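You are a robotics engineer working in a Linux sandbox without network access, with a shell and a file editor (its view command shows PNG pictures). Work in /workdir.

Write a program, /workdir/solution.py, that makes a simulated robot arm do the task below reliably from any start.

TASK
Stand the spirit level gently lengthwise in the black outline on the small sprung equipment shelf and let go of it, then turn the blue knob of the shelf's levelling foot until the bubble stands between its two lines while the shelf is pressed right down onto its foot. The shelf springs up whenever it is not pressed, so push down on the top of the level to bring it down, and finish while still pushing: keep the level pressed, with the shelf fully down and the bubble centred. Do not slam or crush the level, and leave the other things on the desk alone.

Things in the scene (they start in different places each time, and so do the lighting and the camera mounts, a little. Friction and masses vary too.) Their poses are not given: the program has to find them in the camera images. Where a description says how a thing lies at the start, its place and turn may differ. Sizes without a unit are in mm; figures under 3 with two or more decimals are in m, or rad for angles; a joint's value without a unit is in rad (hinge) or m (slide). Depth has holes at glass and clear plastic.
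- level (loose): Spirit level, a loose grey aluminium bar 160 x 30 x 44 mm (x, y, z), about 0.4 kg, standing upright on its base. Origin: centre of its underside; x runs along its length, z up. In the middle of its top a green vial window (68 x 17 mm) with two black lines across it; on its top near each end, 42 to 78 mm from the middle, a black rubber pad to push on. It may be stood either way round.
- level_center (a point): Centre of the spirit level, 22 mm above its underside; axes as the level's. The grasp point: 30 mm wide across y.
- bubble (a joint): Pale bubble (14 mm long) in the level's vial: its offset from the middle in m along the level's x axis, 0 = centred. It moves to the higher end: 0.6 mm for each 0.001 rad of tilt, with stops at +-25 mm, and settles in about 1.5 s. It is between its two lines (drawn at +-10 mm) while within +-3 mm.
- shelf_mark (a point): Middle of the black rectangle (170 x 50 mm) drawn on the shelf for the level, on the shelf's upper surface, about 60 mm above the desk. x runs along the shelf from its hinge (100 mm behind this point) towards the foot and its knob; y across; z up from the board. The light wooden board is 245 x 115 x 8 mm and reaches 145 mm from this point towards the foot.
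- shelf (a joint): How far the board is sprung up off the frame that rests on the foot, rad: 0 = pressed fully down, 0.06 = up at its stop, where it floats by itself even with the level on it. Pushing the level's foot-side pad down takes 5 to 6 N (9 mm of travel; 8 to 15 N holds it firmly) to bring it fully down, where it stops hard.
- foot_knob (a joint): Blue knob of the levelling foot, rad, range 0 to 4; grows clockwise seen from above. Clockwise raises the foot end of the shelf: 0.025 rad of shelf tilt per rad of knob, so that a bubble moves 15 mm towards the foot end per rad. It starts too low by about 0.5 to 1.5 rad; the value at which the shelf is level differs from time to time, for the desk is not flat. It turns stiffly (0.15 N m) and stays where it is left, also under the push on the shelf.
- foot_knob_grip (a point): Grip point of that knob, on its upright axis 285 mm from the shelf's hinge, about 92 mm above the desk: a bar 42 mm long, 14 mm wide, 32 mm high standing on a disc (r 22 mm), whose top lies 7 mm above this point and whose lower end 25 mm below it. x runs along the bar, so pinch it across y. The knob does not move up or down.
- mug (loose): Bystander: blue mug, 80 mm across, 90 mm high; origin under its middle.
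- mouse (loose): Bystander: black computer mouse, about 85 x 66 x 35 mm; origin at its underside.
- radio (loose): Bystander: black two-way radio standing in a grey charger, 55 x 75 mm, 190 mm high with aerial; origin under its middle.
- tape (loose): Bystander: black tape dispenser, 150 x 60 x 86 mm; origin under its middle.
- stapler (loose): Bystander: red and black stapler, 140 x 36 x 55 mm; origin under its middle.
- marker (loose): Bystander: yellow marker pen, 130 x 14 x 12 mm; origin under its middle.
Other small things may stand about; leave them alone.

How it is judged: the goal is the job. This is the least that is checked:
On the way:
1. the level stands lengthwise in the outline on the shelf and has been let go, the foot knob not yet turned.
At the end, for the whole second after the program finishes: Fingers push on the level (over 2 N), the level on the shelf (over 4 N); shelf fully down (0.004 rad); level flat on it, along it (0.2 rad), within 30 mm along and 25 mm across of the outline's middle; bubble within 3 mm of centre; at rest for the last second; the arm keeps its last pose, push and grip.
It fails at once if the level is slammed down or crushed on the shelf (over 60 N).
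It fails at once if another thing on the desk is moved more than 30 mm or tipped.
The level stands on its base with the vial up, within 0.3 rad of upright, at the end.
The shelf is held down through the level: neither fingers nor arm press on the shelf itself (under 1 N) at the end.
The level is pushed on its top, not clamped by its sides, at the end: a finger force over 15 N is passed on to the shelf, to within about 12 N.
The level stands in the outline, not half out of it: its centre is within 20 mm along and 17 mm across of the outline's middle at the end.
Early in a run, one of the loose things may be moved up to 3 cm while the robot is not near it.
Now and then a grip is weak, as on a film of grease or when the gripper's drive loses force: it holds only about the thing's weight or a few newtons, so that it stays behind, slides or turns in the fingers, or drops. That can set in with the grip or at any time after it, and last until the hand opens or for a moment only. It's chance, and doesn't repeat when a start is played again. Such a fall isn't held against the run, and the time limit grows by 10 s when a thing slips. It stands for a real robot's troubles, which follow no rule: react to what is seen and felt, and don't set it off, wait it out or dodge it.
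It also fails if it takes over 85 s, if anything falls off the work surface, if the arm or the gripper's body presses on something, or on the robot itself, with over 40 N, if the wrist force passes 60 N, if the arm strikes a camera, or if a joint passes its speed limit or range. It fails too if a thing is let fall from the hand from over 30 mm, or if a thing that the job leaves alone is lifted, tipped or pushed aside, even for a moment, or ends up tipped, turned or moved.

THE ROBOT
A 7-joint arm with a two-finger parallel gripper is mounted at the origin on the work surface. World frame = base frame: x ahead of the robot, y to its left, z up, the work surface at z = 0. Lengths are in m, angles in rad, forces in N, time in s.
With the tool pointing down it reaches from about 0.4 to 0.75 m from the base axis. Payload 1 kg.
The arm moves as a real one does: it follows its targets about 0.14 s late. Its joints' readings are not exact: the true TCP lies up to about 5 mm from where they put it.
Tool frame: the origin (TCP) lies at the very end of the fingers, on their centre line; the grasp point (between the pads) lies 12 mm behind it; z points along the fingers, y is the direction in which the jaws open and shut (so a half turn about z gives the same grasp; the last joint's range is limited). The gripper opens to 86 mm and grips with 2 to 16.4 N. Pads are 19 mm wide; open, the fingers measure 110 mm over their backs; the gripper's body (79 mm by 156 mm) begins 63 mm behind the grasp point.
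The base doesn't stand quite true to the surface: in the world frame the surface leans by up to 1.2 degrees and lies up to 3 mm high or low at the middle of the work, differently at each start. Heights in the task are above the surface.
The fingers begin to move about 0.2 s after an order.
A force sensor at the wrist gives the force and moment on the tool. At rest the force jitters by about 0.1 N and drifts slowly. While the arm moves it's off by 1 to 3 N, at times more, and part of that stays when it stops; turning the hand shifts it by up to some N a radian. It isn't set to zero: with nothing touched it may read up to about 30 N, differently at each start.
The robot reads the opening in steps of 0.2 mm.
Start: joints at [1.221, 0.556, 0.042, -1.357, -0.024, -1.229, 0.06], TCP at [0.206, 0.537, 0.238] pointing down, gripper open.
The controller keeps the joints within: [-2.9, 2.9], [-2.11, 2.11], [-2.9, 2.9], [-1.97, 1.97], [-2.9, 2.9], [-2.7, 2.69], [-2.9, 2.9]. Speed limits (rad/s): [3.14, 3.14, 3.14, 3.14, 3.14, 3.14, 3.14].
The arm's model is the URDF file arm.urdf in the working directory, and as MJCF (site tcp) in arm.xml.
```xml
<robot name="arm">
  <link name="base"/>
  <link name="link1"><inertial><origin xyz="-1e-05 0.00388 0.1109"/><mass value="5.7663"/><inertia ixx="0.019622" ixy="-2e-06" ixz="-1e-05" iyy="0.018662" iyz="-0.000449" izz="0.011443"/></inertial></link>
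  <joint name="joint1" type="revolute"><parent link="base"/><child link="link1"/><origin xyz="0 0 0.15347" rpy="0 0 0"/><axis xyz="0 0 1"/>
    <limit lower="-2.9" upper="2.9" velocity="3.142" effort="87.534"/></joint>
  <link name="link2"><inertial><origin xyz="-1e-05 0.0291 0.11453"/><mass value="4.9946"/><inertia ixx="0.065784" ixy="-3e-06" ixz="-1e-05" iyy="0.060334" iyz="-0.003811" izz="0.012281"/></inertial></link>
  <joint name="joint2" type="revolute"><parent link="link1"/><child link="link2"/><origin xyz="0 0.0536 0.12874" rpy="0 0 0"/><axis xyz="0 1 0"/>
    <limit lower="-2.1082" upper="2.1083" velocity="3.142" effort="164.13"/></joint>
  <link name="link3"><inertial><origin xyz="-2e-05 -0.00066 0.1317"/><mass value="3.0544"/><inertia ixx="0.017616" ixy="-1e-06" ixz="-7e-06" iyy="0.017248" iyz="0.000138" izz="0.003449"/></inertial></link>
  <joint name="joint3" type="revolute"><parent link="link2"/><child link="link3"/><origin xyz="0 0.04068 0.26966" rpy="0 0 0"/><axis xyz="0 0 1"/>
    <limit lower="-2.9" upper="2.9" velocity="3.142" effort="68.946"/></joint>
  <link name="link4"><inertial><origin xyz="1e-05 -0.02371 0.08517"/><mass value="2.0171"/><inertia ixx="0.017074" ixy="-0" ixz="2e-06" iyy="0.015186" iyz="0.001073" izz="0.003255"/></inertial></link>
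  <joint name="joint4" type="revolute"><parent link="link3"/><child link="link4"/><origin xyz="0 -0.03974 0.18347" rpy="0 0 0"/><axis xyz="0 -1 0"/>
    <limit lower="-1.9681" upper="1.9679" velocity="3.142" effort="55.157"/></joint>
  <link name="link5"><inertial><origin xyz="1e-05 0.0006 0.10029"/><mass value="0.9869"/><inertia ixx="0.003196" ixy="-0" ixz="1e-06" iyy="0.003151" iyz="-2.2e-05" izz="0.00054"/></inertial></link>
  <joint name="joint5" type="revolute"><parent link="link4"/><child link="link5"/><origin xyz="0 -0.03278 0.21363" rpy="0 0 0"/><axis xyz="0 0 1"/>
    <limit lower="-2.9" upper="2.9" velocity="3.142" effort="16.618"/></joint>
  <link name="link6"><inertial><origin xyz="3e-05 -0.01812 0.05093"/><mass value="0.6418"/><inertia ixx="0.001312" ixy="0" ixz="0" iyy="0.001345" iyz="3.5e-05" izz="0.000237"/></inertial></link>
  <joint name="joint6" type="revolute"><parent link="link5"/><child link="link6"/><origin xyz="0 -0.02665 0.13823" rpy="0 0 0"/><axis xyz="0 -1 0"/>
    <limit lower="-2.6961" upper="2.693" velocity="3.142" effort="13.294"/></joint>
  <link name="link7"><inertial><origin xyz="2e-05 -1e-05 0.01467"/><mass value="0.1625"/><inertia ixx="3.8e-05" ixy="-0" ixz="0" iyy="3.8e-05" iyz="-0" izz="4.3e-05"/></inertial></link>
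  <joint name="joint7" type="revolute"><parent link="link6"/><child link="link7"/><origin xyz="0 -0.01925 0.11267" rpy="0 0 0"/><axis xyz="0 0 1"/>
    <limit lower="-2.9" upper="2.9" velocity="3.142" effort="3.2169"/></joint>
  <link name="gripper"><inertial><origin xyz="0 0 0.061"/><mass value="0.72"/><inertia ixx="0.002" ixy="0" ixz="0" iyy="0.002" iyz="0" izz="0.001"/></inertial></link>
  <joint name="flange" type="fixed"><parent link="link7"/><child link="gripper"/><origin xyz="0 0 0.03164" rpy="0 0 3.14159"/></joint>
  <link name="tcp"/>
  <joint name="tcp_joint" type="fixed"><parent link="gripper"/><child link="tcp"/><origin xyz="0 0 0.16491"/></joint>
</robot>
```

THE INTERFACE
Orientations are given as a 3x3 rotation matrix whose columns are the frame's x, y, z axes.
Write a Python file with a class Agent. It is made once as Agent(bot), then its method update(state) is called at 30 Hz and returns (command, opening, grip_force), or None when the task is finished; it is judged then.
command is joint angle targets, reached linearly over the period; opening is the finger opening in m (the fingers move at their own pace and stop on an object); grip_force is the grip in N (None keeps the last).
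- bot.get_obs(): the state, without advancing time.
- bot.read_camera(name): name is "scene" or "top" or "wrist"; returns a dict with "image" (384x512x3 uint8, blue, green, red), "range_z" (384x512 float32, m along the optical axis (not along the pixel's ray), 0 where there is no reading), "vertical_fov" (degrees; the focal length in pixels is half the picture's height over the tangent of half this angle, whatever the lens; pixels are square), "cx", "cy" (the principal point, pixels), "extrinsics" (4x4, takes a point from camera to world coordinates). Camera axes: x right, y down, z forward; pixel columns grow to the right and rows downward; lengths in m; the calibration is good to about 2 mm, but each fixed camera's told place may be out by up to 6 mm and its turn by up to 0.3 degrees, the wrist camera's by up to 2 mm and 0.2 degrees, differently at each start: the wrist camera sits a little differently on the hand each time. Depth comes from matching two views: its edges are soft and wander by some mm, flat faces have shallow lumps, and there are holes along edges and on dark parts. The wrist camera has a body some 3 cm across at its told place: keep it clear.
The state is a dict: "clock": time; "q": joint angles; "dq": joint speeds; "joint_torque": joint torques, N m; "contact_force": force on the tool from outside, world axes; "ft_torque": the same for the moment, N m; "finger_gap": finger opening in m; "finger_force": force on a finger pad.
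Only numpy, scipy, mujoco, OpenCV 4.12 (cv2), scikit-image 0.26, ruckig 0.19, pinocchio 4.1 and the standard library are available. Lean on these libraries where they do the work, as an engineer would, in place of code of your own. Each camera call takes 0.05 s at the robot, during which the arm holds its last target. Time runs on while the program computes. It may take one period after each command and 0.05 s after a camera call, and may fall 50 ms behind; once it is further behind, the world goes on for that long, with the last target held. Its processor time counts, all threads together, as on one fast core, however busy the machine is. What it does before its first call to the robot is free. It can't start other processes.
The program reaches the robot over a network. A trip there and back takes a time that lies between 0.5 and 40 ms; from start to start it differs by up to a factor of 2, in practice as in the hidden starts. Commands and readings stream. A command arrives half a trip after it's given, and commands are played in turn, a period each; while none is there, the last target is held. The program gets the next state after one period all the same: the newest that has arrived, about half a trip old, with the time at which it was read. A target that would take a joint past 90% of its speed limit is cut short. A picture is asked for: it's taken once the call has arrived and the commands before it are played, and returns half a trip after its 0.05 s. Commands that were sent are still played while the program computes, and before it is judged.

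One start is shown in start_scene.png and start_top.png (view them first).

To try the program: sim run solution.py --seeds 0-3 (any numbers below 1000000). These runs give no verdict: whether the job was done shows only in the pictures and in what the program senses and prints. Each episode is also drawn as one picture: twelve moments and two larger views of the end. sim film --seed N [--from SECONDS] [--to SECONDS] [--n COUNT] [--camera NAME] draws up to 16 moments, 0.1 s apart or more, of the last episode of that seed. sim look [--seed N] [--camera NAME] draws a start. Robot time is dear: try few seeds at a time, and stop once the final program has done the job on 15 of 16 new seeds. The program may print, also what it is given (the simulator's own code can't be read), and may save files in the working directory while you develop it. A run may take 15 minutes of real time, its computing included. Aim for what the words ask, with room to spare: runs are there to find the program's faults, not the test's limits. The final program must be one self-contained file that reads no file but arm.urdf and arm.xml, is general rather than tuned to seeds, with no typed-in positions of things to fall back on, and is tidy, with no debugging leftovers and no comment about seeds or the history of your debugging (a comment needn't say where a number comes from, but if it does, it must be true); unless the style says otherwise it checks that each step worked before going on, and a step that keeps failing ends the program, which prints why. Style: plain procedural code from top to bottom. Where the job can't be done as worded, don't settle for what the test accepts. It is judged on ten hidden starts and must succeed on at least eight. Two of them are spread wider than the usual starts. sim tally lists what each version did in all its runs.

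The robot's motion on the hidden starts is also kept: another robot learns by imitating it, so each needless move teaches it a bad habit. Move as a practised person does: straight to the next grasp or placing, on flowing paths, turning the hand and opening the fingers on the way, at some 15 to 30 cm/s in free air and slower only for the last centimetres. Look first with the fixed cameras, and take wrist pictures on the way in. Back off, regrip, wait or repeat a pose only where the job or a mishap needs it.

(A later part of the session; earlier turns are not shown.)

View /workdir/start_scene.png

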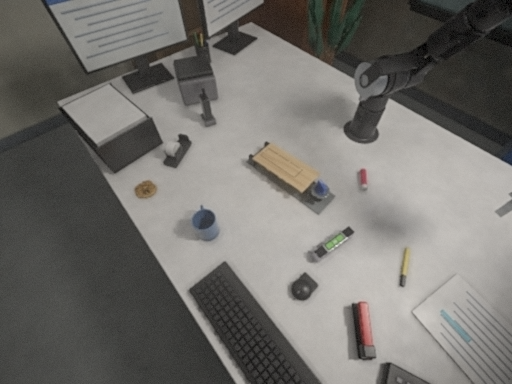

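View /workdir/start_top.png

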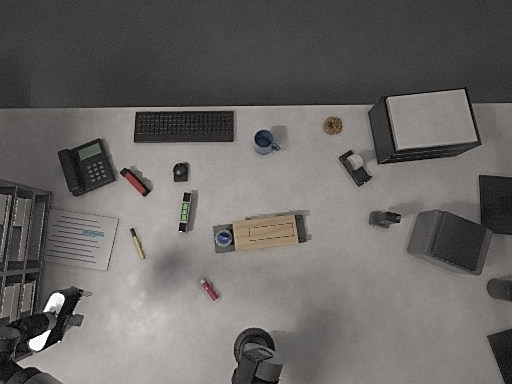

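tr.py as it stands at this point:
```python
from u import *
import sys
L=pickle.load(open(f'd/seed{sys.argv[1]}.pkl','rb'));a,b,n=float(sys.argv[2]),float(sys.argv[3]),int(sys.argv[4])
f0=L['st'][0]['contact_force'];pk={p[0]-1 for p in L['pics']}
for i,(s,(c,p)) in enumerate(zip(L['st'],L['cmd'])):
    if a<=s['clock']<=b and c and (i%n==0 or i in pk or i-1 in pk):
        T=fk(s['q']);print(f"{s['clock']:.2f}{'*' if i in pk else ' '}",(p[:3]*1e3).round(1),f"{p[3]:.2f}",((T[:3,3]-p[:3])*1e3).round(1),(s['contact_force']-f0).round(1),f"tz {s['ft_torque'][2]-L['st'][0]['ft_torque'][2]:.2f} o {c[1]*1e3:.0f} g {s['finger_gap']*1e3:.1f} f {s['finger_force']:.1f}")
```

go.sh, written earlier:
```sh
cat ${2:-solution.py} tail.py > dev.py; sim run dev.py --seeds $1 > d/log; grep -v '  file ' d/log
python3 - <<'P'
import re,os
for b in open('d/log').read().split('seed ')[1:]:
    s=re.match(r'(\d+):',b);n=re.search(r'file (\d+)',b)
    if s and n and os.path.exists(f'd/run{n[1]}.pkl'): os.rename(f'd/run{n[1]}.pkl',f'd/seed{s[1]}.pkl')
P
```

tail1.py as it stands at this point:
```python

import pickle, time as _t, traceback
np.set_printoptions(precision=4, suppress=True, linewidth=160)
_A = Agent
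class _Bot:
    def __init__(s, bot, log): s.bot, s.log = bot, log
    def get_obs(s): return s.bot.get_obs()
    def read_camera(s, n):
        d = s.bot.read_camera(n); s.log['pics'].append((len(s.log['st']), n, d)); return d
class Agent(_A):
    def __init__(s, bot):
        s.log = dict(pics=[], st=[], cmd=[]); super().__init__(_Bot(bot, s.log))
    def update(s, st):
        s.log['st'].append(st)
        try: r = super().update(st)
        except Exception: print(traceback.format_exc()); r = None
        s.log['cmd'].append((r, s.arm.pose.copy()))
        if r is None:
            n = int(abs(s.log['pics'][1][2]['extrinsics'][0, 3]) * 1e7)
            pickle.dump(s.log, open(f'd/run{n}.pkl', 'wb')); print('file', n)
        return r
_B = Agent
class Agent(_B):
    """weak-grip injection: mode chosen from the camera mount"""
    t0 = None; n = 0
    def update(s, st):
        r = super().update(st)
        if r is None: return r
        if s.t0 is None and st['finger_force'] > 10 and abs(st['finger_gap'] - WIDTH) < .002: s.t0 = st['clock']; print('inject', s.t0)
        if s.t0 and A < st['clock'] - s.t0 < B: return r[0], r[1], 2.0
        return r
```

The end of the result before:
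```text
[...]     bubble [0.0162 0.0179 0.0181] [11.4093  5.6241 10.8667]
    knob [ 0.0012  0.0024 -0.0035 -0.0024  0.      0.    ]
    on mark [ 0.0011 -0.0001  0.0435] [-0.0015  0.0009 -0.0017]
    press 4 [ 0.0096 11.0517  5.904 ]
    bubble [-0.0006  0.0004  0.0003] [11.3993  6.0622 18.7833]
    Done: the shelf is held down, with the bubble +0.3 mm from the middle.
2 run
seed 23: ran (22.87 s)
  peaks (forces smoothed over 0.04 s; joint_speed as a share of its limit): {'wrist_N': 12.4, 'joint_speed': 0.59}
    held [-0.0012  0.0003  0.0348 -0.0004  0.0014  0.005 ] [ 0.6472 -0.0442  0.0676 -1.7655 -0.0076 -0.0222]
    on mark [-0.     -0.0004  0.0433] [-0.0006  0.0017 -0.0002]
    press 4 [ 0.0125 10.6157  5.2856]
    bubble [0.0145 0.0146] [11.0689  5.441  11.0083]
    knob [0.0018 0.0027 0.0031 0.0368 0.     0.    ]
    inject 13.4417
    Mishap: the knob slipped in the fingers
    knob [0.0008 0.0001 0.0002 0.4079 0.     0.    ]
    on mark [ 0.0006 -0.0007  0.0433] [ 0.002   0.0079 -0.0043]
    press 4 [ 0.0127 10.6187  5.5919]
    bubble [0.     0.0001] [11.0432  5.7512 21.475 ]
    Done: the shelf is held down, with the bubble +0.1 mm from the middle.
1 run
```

```bash
cd /workdir; sed -i 's/return r\[0\], r\[1\], 2.0/return r[0], 0.0315, 2.0/' tail1.py
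inj(){ (cat tail1.py; echo "WIDTH,A,B=$2") > tail.py; bash go.sh $1 | grep -v 'printed\|press\|knob \[\|bubble \['; cp tail0.py tail.py; }
inj 24-25 .03,0.5,0.8; inj 26-27 .03,1.1,1.4
```

```text
seed 24: ran (22.87 s)
  peaks (forces smoothed over 0.04 s; joint_speed as a share of its limit): {'wrist_N': 12.84, 'joint_speed': 0.56}
    inject 2.6333
    Mishap: the level slipped out of the fingers
    held [ 0.0009  0.0018  0.0354 -0.0024 -0.0088  0.0006] [ 0.4761 -0.0294  0.062  -1.5656 -0.0075 -0.0535]
    on mark [-0.0008  0.0005  0.0434] [-0.0005 -0.002  -0.0011]
    on mark [-0.0006  0.0002  0.0435] [ 0.0004  0.0053 -0.0007]
    Done: the shelf is held down, with the bubble -0.0 mm from the middle.
seed 25: ran (24.54 s)
  peaks (forces smoothed over 0.04 s; joint_speed as a share of its limit): {'wrist_N': 12.99, 'joint_speed': 0.58}
    inject 2.925
    Mishap: the level slipped out of the fingers
    held [ 0.0011  0.0015  0.0353 -0.0019  0.0042  0.0102] [ 0.5045 -0.0761  0.0644 -1.6391  0.0185 -0.0173]
    on mark [-0.0007 -0.0003  0.0435] [-0.0015  0.0025 -0.0024]
    on mark [-0.0007 -0.0006  0.0434] [-0.0023  0.003  -0.0025]
    Done: the shelf is held down, with the bubble +0.1 mm from the middle.
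seed 24 drawn, picture: /workdir/pics/film_56_24.png
seed 25 drawn, picture: /workdir/pics/film_56_25.png
2 run
seed 26: ran (24.72 s)
  peaks (forces smoothed over 0.04 s; joint_speed as a share of its limit): {'wrist_N': 12.6, 'joint_speed': 0.6}
    inject 3.1917
    Mishap: the level slipped out of the fingers
    held [-0.002   0.0007  0.0333 -0.0041  0.0085  0.0047] [ 0.513  -0.1922  0.0618 -1.4701  0.0137 -0.0227]
    on mark [-0.0011 -0.0001  0.0434] [-0.0039  0.0035 -0.0015]
    on mark [-0.0008 -0.0002  0.0434] [-0.0042 -0.011  -0.0016]
    Done: the shelf is held down, with the bubble -0.0 mm from the middle.
seed 27: ran (23.52 s)
  peaks (forces smoothed over 0.04 s; joint_speed as a share of its limit): {'wrist_N': 12.47, 'joint_speed': 0.58}
    inject 3.0833
    Mishap: the level slipped out of the fingers
    held [-0.0015 -0.0006  0.0347 -0.0002 -0.0031  0.0071] [ 0.6404 -0.0526  0.0641 -1.6584 -0.0077 -0.0461]
    on mark [ 0.0005 -0.0004  0.0434] [ 0.0014 -0.0006  0.0001]
    on mark [ 0.0004 -0.0001  0.0434] [0.0009 0.0037 0.0007]
    Done: the shelf is held down, with the bubble +0.1 mm from the middle.
seed 26 drawn, picture: /workdir/pics/film_58_26.png
seed 27 drawn, picture: /workdir/pics/film_58_27.png
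2 run
```

View /workdir/pics/film_58_26.png

```bash
cd /workdir; cat solution.py; python3 tr.py 26 4.2 8 4
```

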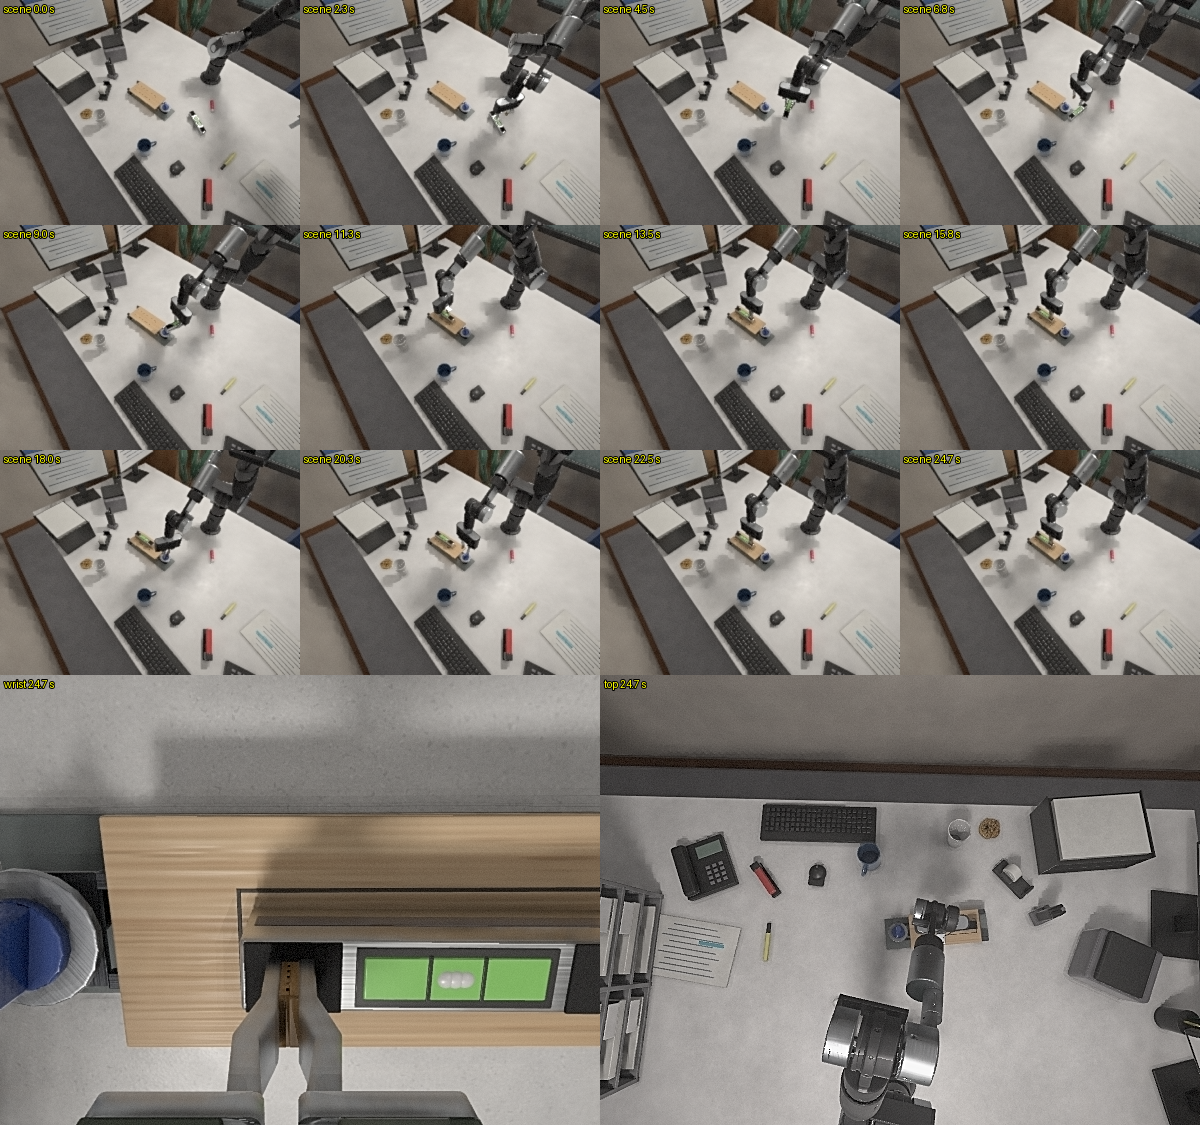

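```text
"""Stand the spirit level on the sprung shelf, level the shelf with its foot knob, and hold it pressed down.

A pose is the vector (x, y, z, yaw, up_x, up_y): a place, a heading, and the horizontal part of the up direction.
For the hand, "up" points from the fingertips to the wrist and the heading points to the wrist camera.
The steps of the job are generators: each `yield` hands one command to the robot.
"""
from collections import deque
from contextlib import suppress
from types import SimpleNamespace

import cv2
import mujoco
import numpy as np
import ruckig
from scipy import ndimage
from scipy.spatial.transform import Rotation

cv2.setNumThreads(1)

DT = 1 / 30
JOINT_LIMITS = np.array([2.9, 2.11, 2.9, 1.97, 2.9, 2.69, 2.9]) - 0.02
JOINT_STICTION = np.array([1.6, 2.5, 1.2, 2.7, 0.5, 1.3, 1.6]) / 1000   # how far friction keeps a joint behind
FAST, NEAR, SLOW, CREEP = 0.27, 0.16, 0.04, 0.008   # m/s: free air, near things, last centimetre, feeling for contact
TURN_RATE = 2.0                                     # rad/s
FULL_GRIP = 16.4
TRIES = 4

LEVEL_WIDTH, LEVEL_HEIGHT = 0.030, 0.044
GRASP_DEPTH = 0.034                 # fingertips below the level's top
PAD_OFFSET = 0.060                  # middle of the level to the middle of a rubber pad
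BOARD_LENGTH, BOARD_WIDTH = 0.245, 0.115
MARK_TO_EDGE, MARK_TO_KNOB = 0.145, 0.185
KNOB_TOP, BAR_WIDTH = 0.099, 0.014
KNOB_DEPTH = 0.019                  # fingertips below the knob's top
CARRY_HEIGHT = 0.135                # fingertips above the desk: the carried level clears the knob and the mug
OVERRUN = 0.0025                    # how far the arm runs on at the end of the carry
BUBBLE_PER_RAD = 0.015
BUBBLE_TOLERANCE = 0.0018
PUSH_FORCE = 11.5
VIAL_GREEN = 8                      # grey levels by which green tops red and blue in the vial
STRIP_STEP = 0.00025                # size of a pixel in the straightened picture of the vial


class Failure(Exception):
    """A step did not work."""


# ---------------------------------------------------------------- poses

def frame(pose):
    """4x4 matrix of a pose: x along the heading, z up."""
    up = np.array([pose[4], pose[5], np.sqrt(1 - pose[4] ** 2 - pose[5] ** 2)])
    y = np.cross(up, [np.cos(pose[3]), np.sin(pose[3]), 0])
    y /= np.linalg.norm(y)
    matrix = np.eye(4)
    matrix[:3] = np.column_stack([np.cross(y, up), y, up, pose[:3]])
    return matrix


def pose_of(matrix, near_yaw):
    """Pose of a 4x4 matrix, with its yaw within half a turn of near_yaw."""
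    yaw = nearest(np.arctan2(matrix[1, 0], matrix[0, 0]), near_yaw, 2 * np.pi)
    return np.array([*matrix[:3, 3], yaw, *matrix[:2, 2]])


def nearest(angle, near, period):
    """The angle, changed by whole periods to lie closest to `near`."""
    return angle + period * np.round((near - angle) / period)


def shifted(pose, x=0.0, y=0.0, z=0.0):
    """The pose moved along its own axes."""
    return np.r_[pose[:3] + frame(pose)[:3, :3] @ [x, y, z], pose[3:]]


def local(pose, points):
    """World points in the axes of a pose."""
    return (points - pose[:3]) @ frame(pose)[:3, :3]


def plane_height(plane, points):
    """z of the plane z = ax + by + c at the x, y of the points."""
    return points[..., :2] @ plane[:2] + plane[2]


def pose_on_plane(plane, xy, yaw):
    return np.array([*xy, plane_height(plane, xy), yaw, *(-plane[:2] / np.sqrt(1 + plane[:2] @ plane[:2]))])


def at_height(pose, desk, height):
    """The pose moved up or down to a height above the desk."""
    return np.r_[pose[:2], plane_height(desk, pose) + height, pose[3:]]


# ---------------------------------------------------------------- seeing

def take_picture(arm, camera):
    """A picture, with each pixel's world point and how green and how warm (red against blue) it is.
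    Green is a plain difference of grey levels, which glare on the vial changes little."""
    shot = arm.bot.read_camera(camera)
    depth, extrinsics = shot["range_z"], np.asarray(shot["extrinsics"])
    rows, cols = depth.shape
    focal = rows / 2 / np.tan(np.radians(shot["vertical_fov"]) / 2)
    intrinsics = np.array([[focal, 0, shot["cx"]], [0, focal, shot["cy"]], [0, 0, 1]])
    rays, eye = extrinsics[:3, :3] @ np.linalg.inv(intrinsics), extrinsics[:3, 3]
    scaled = cv2.merge([depth * np.arange(cols, dtype=np.float32),
                        depth * np.arange(rows, dtype=np.float32)[:, None], depth])
    blue, green, red = cv2.split(cv2.GaussianBlur(shot["image"], (3, 3), 0.6).astype(np.float32))
    return SimpleNamespace(image=shot["image"], valid=depth > 0, extrinsics=extrinsics, rays=rays, eye=eye,
                           project=intrinsics @ np.linalg.inv(extrinsics)[:3],
                           points=cv2.transform(scaled, np.column_stack([rays, eye])),
                           green=green - np.maximum(blue, red), warm=(red - blue) / (blue + green + red + 20))


def heights(picture, plane):
    """Height of each pixel above a plane; NaN where there is no depth."""
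    above = cv2.transform(picture.points, np.array([[-plane[0], -plane[1], 1, -plane[2]]]))
    return np.where(picture.valid, above, np.float32(np.nan))


def within(picture, centre, radius):
    """Pixels that lie within a horizontal distance of a place."""
    x, y = picture.points[..., 0] - float(centre[0]), picture.points[..., 1] - float(centre[1])
    return x * x + y * y < radius ** 2


def largest_blob(mask, what, min_pixels):
    count, labels, stats, _ = cv2.connectedComponentsWithStats(mask.astype(np.uint8))
    if count < 2 or stats[1:, cv2.CC_STAT_AREA].max() < min_pixels:
        raise Failure(f"cannot see {what}")
    return labels == 1 + stats[1:, cv2.CC_STAT_AREA].argmax()


def fit_plane(points):
    """Plane z = ax + by + c through the bulk of the points."""
    points = points[::1 + len(points) // 2000].astype(float)
    design = np.column_stack([points[:, :2], np.ones(len(points))])
    error = np.abs(points[:, 2] - np.median(points[:, 2]))
    for _ in range(5):
        keep = error <= 3 * np.median(error)
        plane = np.linalg.lstsq(design[keep], points[keep, 2], rcond=None)[0]
        error = np.abs(design @ plane - points[:, 2])
    return plane


def outline_on_plane(picture, mask, plane):
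    """Convex outline of a blob, cast on a plane along the pixels' rays (depth is unsure at edges); x, y only."""
    hull = cv2.convexHull(cv2.findNonZero(mask.astype(np.uint8)))[:, 0]
    eye, rays = picture.eye, np.column_stack([hull, np.ones(len(hull))]) @ picture.rays.T
    reach = (plane_height(plane, eye) - eye[2]) / (rays[:, 2] - rays[:, :2] @ plane[:2])
    return eye[:2] + reach[:, None] * rays[:, :2]


def fit_rectangle(xy):
    """Centre, direction of the long side, length and width of the least rectangle around points."""
    centre, (a, b), degrees = cv2.minAreaRect((xy * 1000).astype(np.float32))
    return np.array(centre) / 1000, np.radians(degrees + (90 if b > a else 0)), max(a, b) / 1000, min(a, b) / 1000


def work_area(picture):
    return picture.valid & (picture.points[..., 0] > 0.15) & within(picture, (0, 0), 0.85)


def find_desk(picture):
    return fit_plane(picture.points[work_area(picture) & (np.abs(picture.points[..., 2]) < 0.025)])


def find_level_roughly(picture):
    """Pose of the middle of the level's top from a fixed camera: the bar of even height that bears the green vial."""
    desk = find_desk(picture)
    height = heights(picture, desk)
    vial = work_area(picture) & (picture.green > VIAL_GREEN) & (height > 0.035) & (height < 0.13)
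    vial &= largest_blob(cv2.dilate(vial.astype(np.uint8), np.ones((5, 5))), "the level's vial facing up", 80)
    middle, top = np.median(picture.points[vial], axis=0), np.median(height[vial])
    bar = largest_blob((np.abs(height - top) < 0.009) & within(picture, middle, 0.09), "the level", 100)
    xy = picture.points[bar][:, :2]
    variances, axes = np.linalg.eigh(np.cov(xy.T))
    width, length = np.sqrt(12 * variances)
    if width > 0.039 or length < 0.09:
        raise Failure("cannot see the level standing on its base")
    return pose_on_plane(desk + [0, 0, top], xy.mean(axis=0).astype(float), np.arctan2(axes[1, 1], axes[0, 1]))


def vial_strip(picture, level):
    """The vial as seen from straight above, and how far along the level each column of that strip lies."""
    along, across = np.arange(-130, 131) * STRIP_STEP, np.arange(-28, 29) * STRIP_STEP
    to_level = [[STRIP_STEP, 0, along[0]], [0, STRIP_STEP, across[0]], [0, 0, 1]]
    strip = cv2.warpPerspective(picture.image, picture.project @ frame(level)[:, [0, 1, 3]] @ to_level,
                                (len(along), len(across)), flags=cv2.INTER_LINEAR | cv2.WARP_INVERSE_MAP)
    return strip.astype(np.float32), along


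def find_level(picture, guess, radius=0.1):
    """Pose of the middle of the level's top from the wrist camera, headed like the guess.
    The green window gives the plane and the axis, its two black lines the place along the axis."""
    close = picture.valid & within(picture, guess, radius) & (picture.points[..., 2] < guess[2] + 0.04)
    vial = cv2.morphologyEx((close & (picture.green > VIAL_GREEN)).astype(np.uint8), cv2.MORPH_OPEN, np.ones((5, 5)))
    vial &= largest_blob(cv2.morphologyEx(vial, cv2.MORPH_CLOSE, np.ones((11, 11))), "the level's vial", 800)
    plane = fit_plane(picture.points[vial > 0])
    centre, yaw, length, width = fit_rectangle(outline_on_plane(picture, vial, plane))
    if not 0.045 < length < 0.076 or abs(width - 0.017) > 0.005 or np.linalg.norm(plane[:2]) > 0.7:
        raise Failure("the level's vial is not seen clearly")
    level = pose_on_plane(plane, centre, nearest(yaw, guess[3], np.pi))
    strip, along = vial_strip(picture, level)
    profile = strip[..., 1].mean(axis=0)
    dark = ndimage.gaussian_filter1d(ndimage.grey_closing(profile, 29) - profile, 4)
    half = round(0.010 / STRIP_STEP)
    pair = np.where(np.abs(along) < 0.014, np.roll(dark, half) * np.roll(dark, -half), 0)
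    return shifted(level, x=along[pair.argmax()])


def read_bubble(picture, level):
    """Offset of the bubble along the heading of the level's pose."""
    strip, along = vial_strip(picture, level)
    blue, green, red = cv2.split(cv2.GaussianBlur(strip, (5, 5), 0))
    tint = green - (blue + red) / 2
    liquid = ndimage.median_filter(np.r_[tint[:5], tint[-5:]].mean(axis=0), 25)     # beside the bubble's track
    pale = cv2.morphologyEx((tint < liquid / 2).astype(np.uint8), cv2.MORPH_OPEN, np.ones((9, 9)))
    cols = np.nonzero(largest_blob(pale, "the bubble", 400))[1]
    if abs(np.ptp(along[cols]) - 0.014) > 0.004:
        raise Failure("the bubble is not seen clearly")
    return along[cols].mean()


def board_pixels(picture, desk, region):
    """Plane and pixels of the wooden board, as far as it is seen."""
    height = heights(picture, desk)
    wood = region & (picture.warm > 0.055) & (height > 0.04) & (height < 0.09)
    plane = fit_plane(picture.points[largest_blob(wood, "the shelf", 400)])
    wood = (wood & (np.abs(heights(picture, plane)) < 0.005)).astype(np.uint8)
    wood = cv2.morphologyEx(cv2.morphologyEx(wood, cv2.MORPH_CLOSE, np.ones((3, 3))), cv2.MORPH_OPEN, np.ones((3, 3)))
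    _, labels, stats, _ = cv2.connectedComponentsWithStats(wood)
    solid = stats[:, cv2.CC_STAT_AREA] > 300        # not the specks of wood mirrored in metal parts
    if not solid[1:].any():
        raise Failure("cannot see the shelf")
    return plane, (wood > 0) & solid[labels]


def find_mark_roughly(picture, desk):
    """Pose of the shelf's mark from a fixed camera, headed for the hinge: away from the end that has the knob."""
    plane, wood = board_pixels(picture, desk, work_area(picture))
    centre, yaw, length, width = fit_rectangle(outline_on_plane(picture, largest_blob(wood, "the shelf", 400), plane))
    if abs(length - BOARD_LENGTH) > 0.025 or abs(width - BOARD_WIDTH) > 0.02:
        raise Failure("the shelf is not seen whole")
    raised = heights(picture, desk) > 0.05
    marks = [shifted(pose_on_plane(plane, centre, nearest(heading, 0, 2 * np.pi)), x=MARK_TO_EDGE - BOARD_LENGTH / 2)
             for heading in (yaw, yaw + np.pi)]
    return max(marks, key=lambda mark: np.sum(raised & within(picture, shifted(mark, x=-MARK_TO_KNOB), 0.025)))


def find_mark(picture, desk, guess):
    """Pose of the shelf's mark from the wrist camera, by the board's long edges and the edge at its foot end."""
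    plane, wood = board_pixels(picture, desk, within(picture, guess, 0.19))
    outline = outline_on_plane(picture, wood, plane)
    yaws = guess[3] + np.linspace(-0.08, 0.08, 81)
    yaw = yaws[np.ptp(outline @ [-np.sin(yaws), np.cos(yaws)], axis=0).argmin()]
    axes = np.array([[np.cos(yaw), -np.sin(yaw)], [np.sin(yaw), np.cos(yaw)]])
    low, high = (outline @ axes).min(axis=0), (outline @ axes).max(axis=0)
    fringe = (BOARD_WIDTH - (high[1] - low[1])) / 2     # how much of each edge the picture misses
    mark = pose_on_plane(plane, axes @ [low[0] - fringe + MARK_TO_EDGE, (low[1] + high[1]) / 2], yaw)
    if abs(fringe) > 0.003 or np.linalg.norm(mark[:2] - guess[:2]) > 0.025:
        raise Failure("the shelf's edges are not seen clearly")
    return mark


def find_knob(picture, desk, guess):
    """Pose of the middle of the top of the knob's bar, headed along the bar like the guess."""
    height = heights(picture, desk)
    bar = within(picture, guess, 0.036) & (np.abs(height - KNOB_TOP) < 0.012) & (picture.warm < -0.03)
    bar = largest_blob(bar, "the knob", 8)
    top = np.percentile(height[bar], 70)
    xy = picture.points[bar & (height > top - 0.005)][:, :2].astype(float)
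    direction = np.linalg.eigh(np.cov(xy.T))[1][:, 1]
    yaw = nearest(np.arctan2(direction[1], direction[0]), guess[3], np.pi)
    return pose_on_plane(desk + [0, 0, top], xy.mean(axis=0), yaw)


# ---------------------------------------------------------------- moving

def make_arm(bot):
    model = mujoco.MjModel.from_xml_path("arm.xml")
    return SimpleNamespace(bot=bot, model=model, data=mujoco.MjData(model), camera_mount=None,
                           state=None, lifts=deque(maxlen=3), joints=None, pose=None, goal=None, strokes=[],
                           joint_lead=np.zeros(7), opening=0.086)


def hand_frame(arm, joints):
    """Frame of the hand at the TCP, with z pointing from the fingertips to the wrist."""
    arm.data.qpos[:] = joints
    mujoco.mj_kinematics(arm.model, arm.data)
    matrix = np.eye(4)
    matrix[:3] = np.column_stack([arm.data.site_xmat[0].reshape(3, 3) * [1, -1, -1], arm.data.site_xpos[0]])
    return matrix


def hand_pose(arm):
    """Where the joints' readings put the hand."""
    return pose_of(hand_frame(arm, arm.state["q"]), arm.pose[3])


def solve_joints(arm, pose):
    """Joints for a pose. Near the base the elbow swings aside, which keeps joint 4 off its limit."""
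    target, joints = frame(pose), arm.joints.copy()
    swing = -np.clip(7.5 * (0.49 - np.hypot(*pose[:2])), 0, 1.2)
    joints[2] += 0.12 * (swing - joints[2])
< truncated lines 306-408 >
...ted(top, z=above), NEAR)
    yield from play(arm, lead=0.32)
    if (yield from move(arm, shifted(top, z=-depth), NEAR, lead=0.2, stop=force_rises(arm, 9))):
        halt(arm)
        head_for(arm, shifted(top, z=above), NEAR)
        raise Failure(f"the fingers bumped into something at {what}")
    arm.opening = 0.0
    yield from play(arm)
    yield from wait(arm, 0.7, lambda: arm.state["finger_force"] > 10 and holds(arm, width))
    if not holds(arm, width):
        raise Failure(f"the fingers did not get hold of {what}")


def let_go(arm):
    """Open the fingers until they are clear of what they held."""
    held = arm.state["finger_gap"]
    arm.opening = min(held + 0.026, 0.086)
    if not (yield from wait(arm, 1.5, lambda: arm.state["finger_gap"] > min(held + 0.005, 0.084))):
        raise Failure("the fingers do not open")


def rise(arm, scene, height, lead=0.2):
    """Go straight up to a height above the desk, unless already higher."""
    goal = at_height(arm.goal, scene.desk, height)
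    if goal[2] > arm.goal[2]:
        yield from move(arm, goal, NEAR, lead)


def look(arm, finder):
    """Apply a finder to a wrist picture taken on the move; if it fails, to one more once the hand has arrived."""
    try:
        return finder(take_picture(arm, "wrist"))
    except Failure:
        yield from play(arm)
        yield from wait(arm, 0.2)
        return finder(take_picture(arm, "wrist"))


# ---------------------------------------------------------------- the steps of the job

def survey(arm):
    """Find the desk, the shelf, its knob and the level with the fixed cameras."""
    for camera in ("top", "scene") * 2:
        picture = take_picture(arm, camera)
        try:
            desk = find_desk(picture)
            mark = find_mark_roughly(picture, desk)
            return SimpleNamespace(desk=desk, up=pose_on_plane(desk, np.zeros(2), 0)[4:], mark=mark,
                                   knob=find_knob(picture, desk, shifted(mark, x=-MARK_TO_KNOB)),
                                   level=find_level_roughly(picture))
        except Failure as failure:
            reason = failure
    raise reason


def refind_level(arm, scene):
    """After a mishap, free the hand and look for the level: from just above, then from higher and nearer the base."""
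    if arm.state["finger_gap"] > 0.002:
        yield from let_go(arm)
    yield from rise(arm, scene, CARRY_HEIGHT + 0.02)
    arm.opening = LEVEL_WIDTH + 0.026
    for far in (False, True):
        if far:
            head_for(arm, np.r_[arm.goal[:2] * 0.45 / np.hypot(*arm.goal[:2]), 0.28, arm.goal[3], scene.up], FAST)
        yield from play(arm)
        yield from wait(arm, 0.2)
        with suppress(Failure):
            return find_level(take_picture(arm, "wrist"), arm.pose, radius=0.25)
        for camera in ("top", "scene"):
            with suppress(Failure):
                return find_level_roughly(take_picture(arm, camera))
    raise Failure("the level is nowhere to be seen with its vial up")


def pick_level(arm, scene):
    """Grasp the level at its middle, turning the hand no more than the trip to the shelf needs."""
    guess = np.r_[scene.level[:3], grasp_yaw(scene.level, (arm.goal[3] + scene.mark[3]) / 2), scene.up]
    arm.opening = LEVEL_WIDTH + 0.026
    yield from swoop(arm, shifted(guess, x=-0.005), 0.065, 0.025)
    level = yield from look(arm, lambda picture: find_level(picture, guess))
    if np.linalg.norm(level[4:] - scene.up) < 0.04:
        level[4:] = scene.up
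    yield from descend_and_pinch(arm, level, 0.025, GRASP_DEPTH, LEVEL_WIDTH, "the level")


def placing_pose(arm, scene):
    """The hand's pose that stands the level on the mark, allowing for how the level sits in the fingers.
    For what the picture does not show, the earlier estimate stands: the placing is checked afterwards."""
    picture = take_picture(arm, "wrist")
    hand = pose_of(picture.extrinsics @ np.linalg.inv(arm.camera_mount), arm.pose[3])
    level = shifted(hand, z=GRASP_DEPTH)
    with suppress(Failure):
        scene.mark = find_mark(picture, scene.desk, scene.mark)
    with suppress(Failure):
        level = find_level(picture, level)
    held = pose_of(np.linalg.inv(frame(hand)) @ frame(level), 0.0)
    print("held", held, scene.mark)
    held[[3, 5]] = 0.0      # the jaws leave the level free only to slide and to pitch
    top = shifted(scene.mark, x=-OVERRUN, z=LEVEL_HEIGHT)
    return pose_of(frame(top) @ np.linalg.inv(frame(held)), hand[3])


def carry(arm, goal, speed, lead):
    if (yield from move(arm, goal, speed, lead, stop=lambda: arm.state["finger_gap"] < LEVEL_WIDTH - 0.005)):
        halt(arm)
        raise Failure("the level slipped out of the fingers")


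def place_level(arm, scene):
    """Carry the level to the shelf, lower it until the shelf bears it, and let go."""
    yield from carry(arm, at_height(arm.goal, scene.desk, CARRY_HEIGHT), FAST, lead=0.38)
    # Short of the mark, the camera sees the board's foot end past the fingers.
    yield from carry(arm, at_height(shifted(scene.mark, x=-0.09), scene.desk, CARRY_HEIGHT), FAST, lead=0.35)
    head_for(arm, shifted(scene.mark, z=LEVEL_HEIGHT - GRASP_DEPTH + 0.02), NEAR)
    yield from wait(arm, 0.17)
    rest = placing_pose(arm, scene)
    yield from carry(arm, shifted(rest, z=0.014), SLOW, lead=0.22)
    borne = force_rises(arm, 5)
    if not (yield from move(arm, shifted(rest, z=-0.002), SLOW, lead=0.1, stop=borne)):
        yield from move(arm, shifted(rest, z=-0.008), CREEP, stop=borne)
    halt(arm)
    yield from let_go(arm)
    yield from move(arm, shifted(arm.goal, z=GRASP_DEPTH + 0.022), NEAR, lead=0.3)
    scene.level = shifted(scene.mark, z=LEVEL_HEIGHT)


def stands_in_outline(scene):
    along, across, height = local(scene.mark, scene.level[:3])
    turn = nearest(scene.level[3] - scene.mark[3], 0.0, np.pi)
    return abs(along) < 0.007 and abs(across) + 0.08 * abs(turn) < 0.011 and abs(height - LEVEL_HEIGHT) < 0.006


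def pad_pose(scene, height):
    """The hand over the level's foot-side pad, with the camera beside the shelf, where it sees the whole vial."""
    pad = shifted(scene.level, x=-PAD_OFFSET, z=height)
    return np.r_[pad[:3], nearest(pad[3] + np.pi / 2, 0.0, np.pi), scene.up]


def push_direction(scene):
    """The way the pad goes as the shelf swings down about its hinge: down, and a little towards the foot."""
    return np.r_[frame(scene.mark)[:3, :3] @ [-0.3, 0, -1], 0, 0, 0]


def approach_pad(arm, scene):
    """Go over the pad, shutting the fingers, and check on the way that the level stands in its outline."""
    def find_both(picture):
        with suppress(Failure):
            scene.mark = find_mark(picture, scene.desk, scene.mark)
        return find_level(picture, scene.level)

    scene.level[3] = nearest(scene.level[3], scene.mark[3], np.pi)
    head_for(arm, pad_pose(scene, 0.022), FAST)
    yield from wait(arm, 0.1)
    arm.opening = 0.0
    yield from play(arm, lead=0.2)
    yield from move(arm, pad_pose(scene, 0.014), SLOW, lead=0.2)
    scene.level = yield from look(arm, find_both)
    print("on mark", local(scene.mark, scene.level[:3]), scene.level[3:] - scene.mark[3:])
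    if not stands_in_outline(scene):
        raise Failure("the level does not stand in its outline")


def press_level(arm, scene):
    """Push the shelf down on to its foot through the level, and return the bubble's offset once it has settled."""
    pad, inward = pad_pose(scene, 0.0), push_direction(scene)
    yield from wait(arm, 1.0, lambda: arm.state["finger_gap"] < 0.012)
    yield from move(arm, pad - 0.004 * inward, 2 * SLOW, lead=0.18)
    free = lift_force(arm)
    if (yield from move(arm, pad + 0.008 * inward, SLOW, stop=force_rises(arm, 8))):
        halt(arm)
    steady = 0
    for _ in range(round(4 / DT)):
        shortfall = PUSH_FORCE - (lift_force(arm) - free)
        arm.goal = arm.goal + np.clip(0.0009 * shortfall, -CREEP, CREEP) * DT * inward
        yield from tick(arm)
        steady = steady + 1 if abs(shortfall) < 1.5 else 0
        if steady > 3 or pad[2] - arm.goal[2] > 0.02:
            break
    print("press", steady, np.array([pad[2] - hand_pose(arm)[2], lift_force(arm) - free, arm.state["finger_force"]]))
    if steady <= 3 or pad[2] - hand_pose(arm)[2] < 0.005:
        raise Failure("the shelf did not come down on to its foot")
    offsets = []
    while len(offsets) < 2 or abs(offsets[-1] - offsets[-2]) > 0.0004:
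        if len(offsets) > 8:
            raise Failure("the bubble does not settle")
        yield from wait(arm, 0.2)
        offsets.append((yield from look(arm, lambda picture: read_bubble(picture, find_level(picture, scene.level)))))
    print("bubble", np.array(offsets), np.array([lift_force(arm) - free, arm.state["finger_force"], arm.state["clock"]]))
    return offsets[-1]


def turn_knob(arm, scene, angle):
    """Turn the knob clockwise by an angle, taking hold again if it slips in the fingers."""
    scene.knob[:2] = shifted(scene.mark, x=-MARK_TO_KNOB)[:2]
    scene.knob[3] = grasp_yaw(scene.knob, arm.goal[3] + angle / 2)
    final_yaw = None
    for _ in range(TRIES):
        yield from rise(arm, scene, KNOB_TOP + 0.035)
        arm.opening = BAR_WIDTH + 0.028
        yield from swoop(arm, scene.knob, 0.035, 0.016)
        try:
            knob = yield from look(arm, lambda picture: find_knob(picture, scene.desk, scene.knob))
            print("knob", knob - scene.knob)
            scene.knob = knob
            if final_yaw is None:
                final_yaw = knob[3] - angle
            yield from descend_and_pinch(arm, knob, 0.016, KNOB_DEPTH, BAR_WIDTH, "the knob")
            head_for(arm, np.r_[arm.goal[:3], final_yaw, arm.goal[4:]], NEAR, turn_rate=1.2)
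            slipped = yield from play(arm, stop=lambda: not holds(arm, BAR_WIDTH))
            halt(arm)
            scene.knob[3] = arm.goal[3]
            if slipped:
                raise Failure("the knob slipped in the fingers")
        except Failure as failure:
            print(f"Mishap: {failure}")
            yield from let_go(arm)
            continue
        yield from let_go(arm)
        yield from move(arm, shifted(arm.goal, z=KNOB_DEPTH + 0.035), NEAR, lead=0.32)
        return
    raise Failure("could not turn the knob")


def level_shelf(arm, scene):
    """Press and read the bubble, turning the knob in between, until it is centred. Ends pressing."""
    for _ in range(TRIES):
        yield from approach_pad(arm, scene)
        offset = yield from press_level(arm, scene)
        if abs(offset) < BUBBLE_TOLERANCE:
            return offset
        yield from move(arm, arm.goal - 0.018 * push_direction(scene), 1.5 * SLOW, lead=0.2)    # let the shelf up gently
        yield from turn_knob(arm, scene, offset / BUBBLE_PER_RAD)
    raise Failure("the bubble does not come to the middle")


def job(arm):
    arm.joints = np.array(arm.state["q"], dtype=float)
    start = hand_frame(arm, arm.joints)
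    arm.pose, arm.goal = pose_of(start, 0.0), pose_of(start, 0.0)
    arm.camera_mount = np.linalg.inv(start) @ arm.bot.read_camera("wrist")["extrinsics"]
    scene = survey(arm)
    for attempt in range(TRIES):
        if attempt:
            scene.level = yield from refind_level(arm, scene)
        try:
            if not stands_in_outline(scene):
                yield from pick_level(arm, scene)
                yield from place_level(arm, scene)
            offset = yield from level_shelf(arm, scene)
            print(f"Done: the shelf is held down, with the bubble {offset * 1000:+.1f} mm from the middle.")
            return
        except Failure as failure:
            print(f"Mishap: {failure}")
    raise Failure("too many mishaps")


class Agent:
    def __init__(self, bot):
        self.arm = make_arm(bot)
        self.steps = job(self.arm)

    def update(self, state):
        self.arm.state = state
        self.arm.lifts.append(state["contact_force"][2])
        try:
            return next(self.steps, None)
        except Failure as failure:
            print(f"Stopped: {failure}")
            return None
4.26  [429.3 114.1 127.6] 0.55 [-18.5  45.   -2.5] [-0.2  0.9 -4.2] tz 0.06 o 0 g 29.9 f 16.4
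4.39  [438.6  85.5 127.6] 0.29 [-18.9  45.4  -2. ] [-0.1 -0.6 -2.5] tz 0.07 o 0 g 30.1 f 2.0
4.53  [447.9  56.9 127.7] 0.02 [-18.4  46.4  -0.9] [ 0.7  0.7 -2.7] tz 0.08 o 0 g 30.1 f 2.0
4.66  [457.1  28.3 127.8] -0.25 [-16.2  43.9   1.6] [ 0.5  0.5 -0.2] tz 0.02 o 0 g 31.3 f 0.0
4.79  [466.4  -0.3 127.8] -0.51 [-16.8  45.1   1.2] [-0.3  0.1 -0.4] tz -0.04 o 0 g 31.5 f 0.0
4.92  [473.3 -21.8 127.9] -0.71 [-14.5  37.7   1.3] [-0.4 -0.1 -0.6] tz -0.13 o 48 g 21.6 f 0.0
5.06  [473.3 -21.8 127.9] -0.71 [-5.4  9.2  1.1] [ 0.7 -1.  -0.5] tz -0.24 o 48 g 2.7 f 0.0
5.19  [473.3 -21.8 127.9] -0.71 [-3.1 -0.2 -0.5] [ 0.3  0.2 -0.9] tz -0.26 o 48 g 1.9 f 0.0
5.33  [473.3 -21.8 127.9] -0.71 [-2.1 -0.6  0.2] [-0.3 -0.5 -0.4] tz -0.25 o 48 g 21.6 f 0.0
5.46  [473.3 -21.8 130.3] -0.71 [-1.3  0.1 -2.1] [-0.2  0.3 -0.1] tz -0.26 o 48 g 43.7 f 0.0
5.59  [473.3 -21.8 140.7] -0.71 [ -0.8  -0.1 -11.8] [-0.2 -0.1 -0.5] tz -0.26 o 48 g 47.4 f 0.0
5.72  [473.3 -21.8 147.6] -0.71 [ -3.2  -0.  -12.9] [-1.6 -0.2 -0.9] tz -0.26 o 56 g 47.6 f 0.0
5.86  [473.3 -21.8 147.9] -0.71 [ 0.5 -0.3 -2. ] [0.  0.  0.7] tz -0.25 o 56 g 47.6 f 0.0
5.99  [473.3 -21.8 147.9] -0.71 [ 0.7 -0.2  1.2] [-0.3  0.1 -0.2] tz -0.25 o 56 g 55.0 f 0.0
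6.03* [473.3 -21.7 147.9] -0.71 [ 0.6 -0.2  1.2] [-0.   0.2 -0.3] tz -0.25 o 56 g 55.6 f 0.0
6.15  [473.2 -21.6 147.7] -0.71 [ 0.6 -0.4  1.3] [-0.3  0.1 -0.3] tz -0.26 o 56 g 56.0 f 0.0
6.22  [472.4 -20.  146.9] -0.70 [ 1.4 -2.   2.1] [-0.3  0.1 -0.2] tz -0.26 o 56 g 56.0 f 0.0
6.35  [466.6  -9.1 140.9] -0.59 [  7.2 -12.9   8.1] [ 0.1 -0.  -0.2] tz -0.26 o 56 g 56.0 f 0.0
6.48  [455.4  11.9 129.4] -0.40 [ 17.5 -27.4  16.9] [0.6 0.2 0.7] tz -0.24 o 56 g 56.0 f 0.0
6.62  [443.1  34.9 116.8] -0.18 [ 22.1 -34.8  22.6] [ 0.3 -0.7 -0.3] tz -0.18 o 56 g 56.0 f 0.0
6.75  [435.1  50.  103.8] -0.04 [ 18.1 -26.1  23.2] [-0.8 -0.5 -0.1] tz -0.08 o 56 g 56.0 f 0.0
6.82* [433.3  53.3  94.8] -0.01 [ 14.2 -18.   26. ] [ 0.6  0.7 -0.2] tz -0.05 o 56 g 56.0 f 0.0
6.95  [433.   54.1  90.1] 0.00 [ 6.2 -2.5 17.5] [ 0.3  1.1 -0.7] tz -0.02 o 56 g 56.0 f 0.0
6.98  [433.1  54.5  85.4] 0.01 [ 4.4 -0.9 19.4] [-0.4  0.7 -1.4] tz 0.00 o 56 g 56.0 f 0.0
7.12  [435.7  55.3  67.6] 0.02 [ 2.6  0.1 30.1] [ 1.4 -0.   1.5] tz 0.00 o 56 g 56.0 f 0.0
7.25  [436.5  55.5  49.1] 0.02 [ 0.4  2.5 30.6] [-0.2  0.3 -0.3] tz 0.01 o 56 g 56.0 f 0.0
7.38  [436.5  55.4  27.9] 0.02 [ 1.8  2.9 33.5] [-0.5  0.3  0.5] tz 0.01 o 56 g 56.0 f 0.0
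7.52  [436.4  55.3  11.2] 0.02 [ 3.7  3.5 30.5] [0.1 0.2 0.6] tz -0.00 o 0 g 56.0 f 0.0
7.65  [436.4  55.3   7.3] 0.02 [ 3.8  3.9 14.6] [-0.4  0.2 -0.5] tz -0.01 o 0 g 56.0 f 0.0
7.78  [436.4  55.3   7.2] 0.02 [3.1 2.7 3.4] [-0.2  0.4 -0.8] tz -0.00 o 0 g 54.6 f 0.0
7.92  [436.4  55.3   7.2] 0.02 [3.  0.3 1.2] [-0.1 -2.5  0.2] tz -0.06 o 0 g 34.8 f 0.3
```

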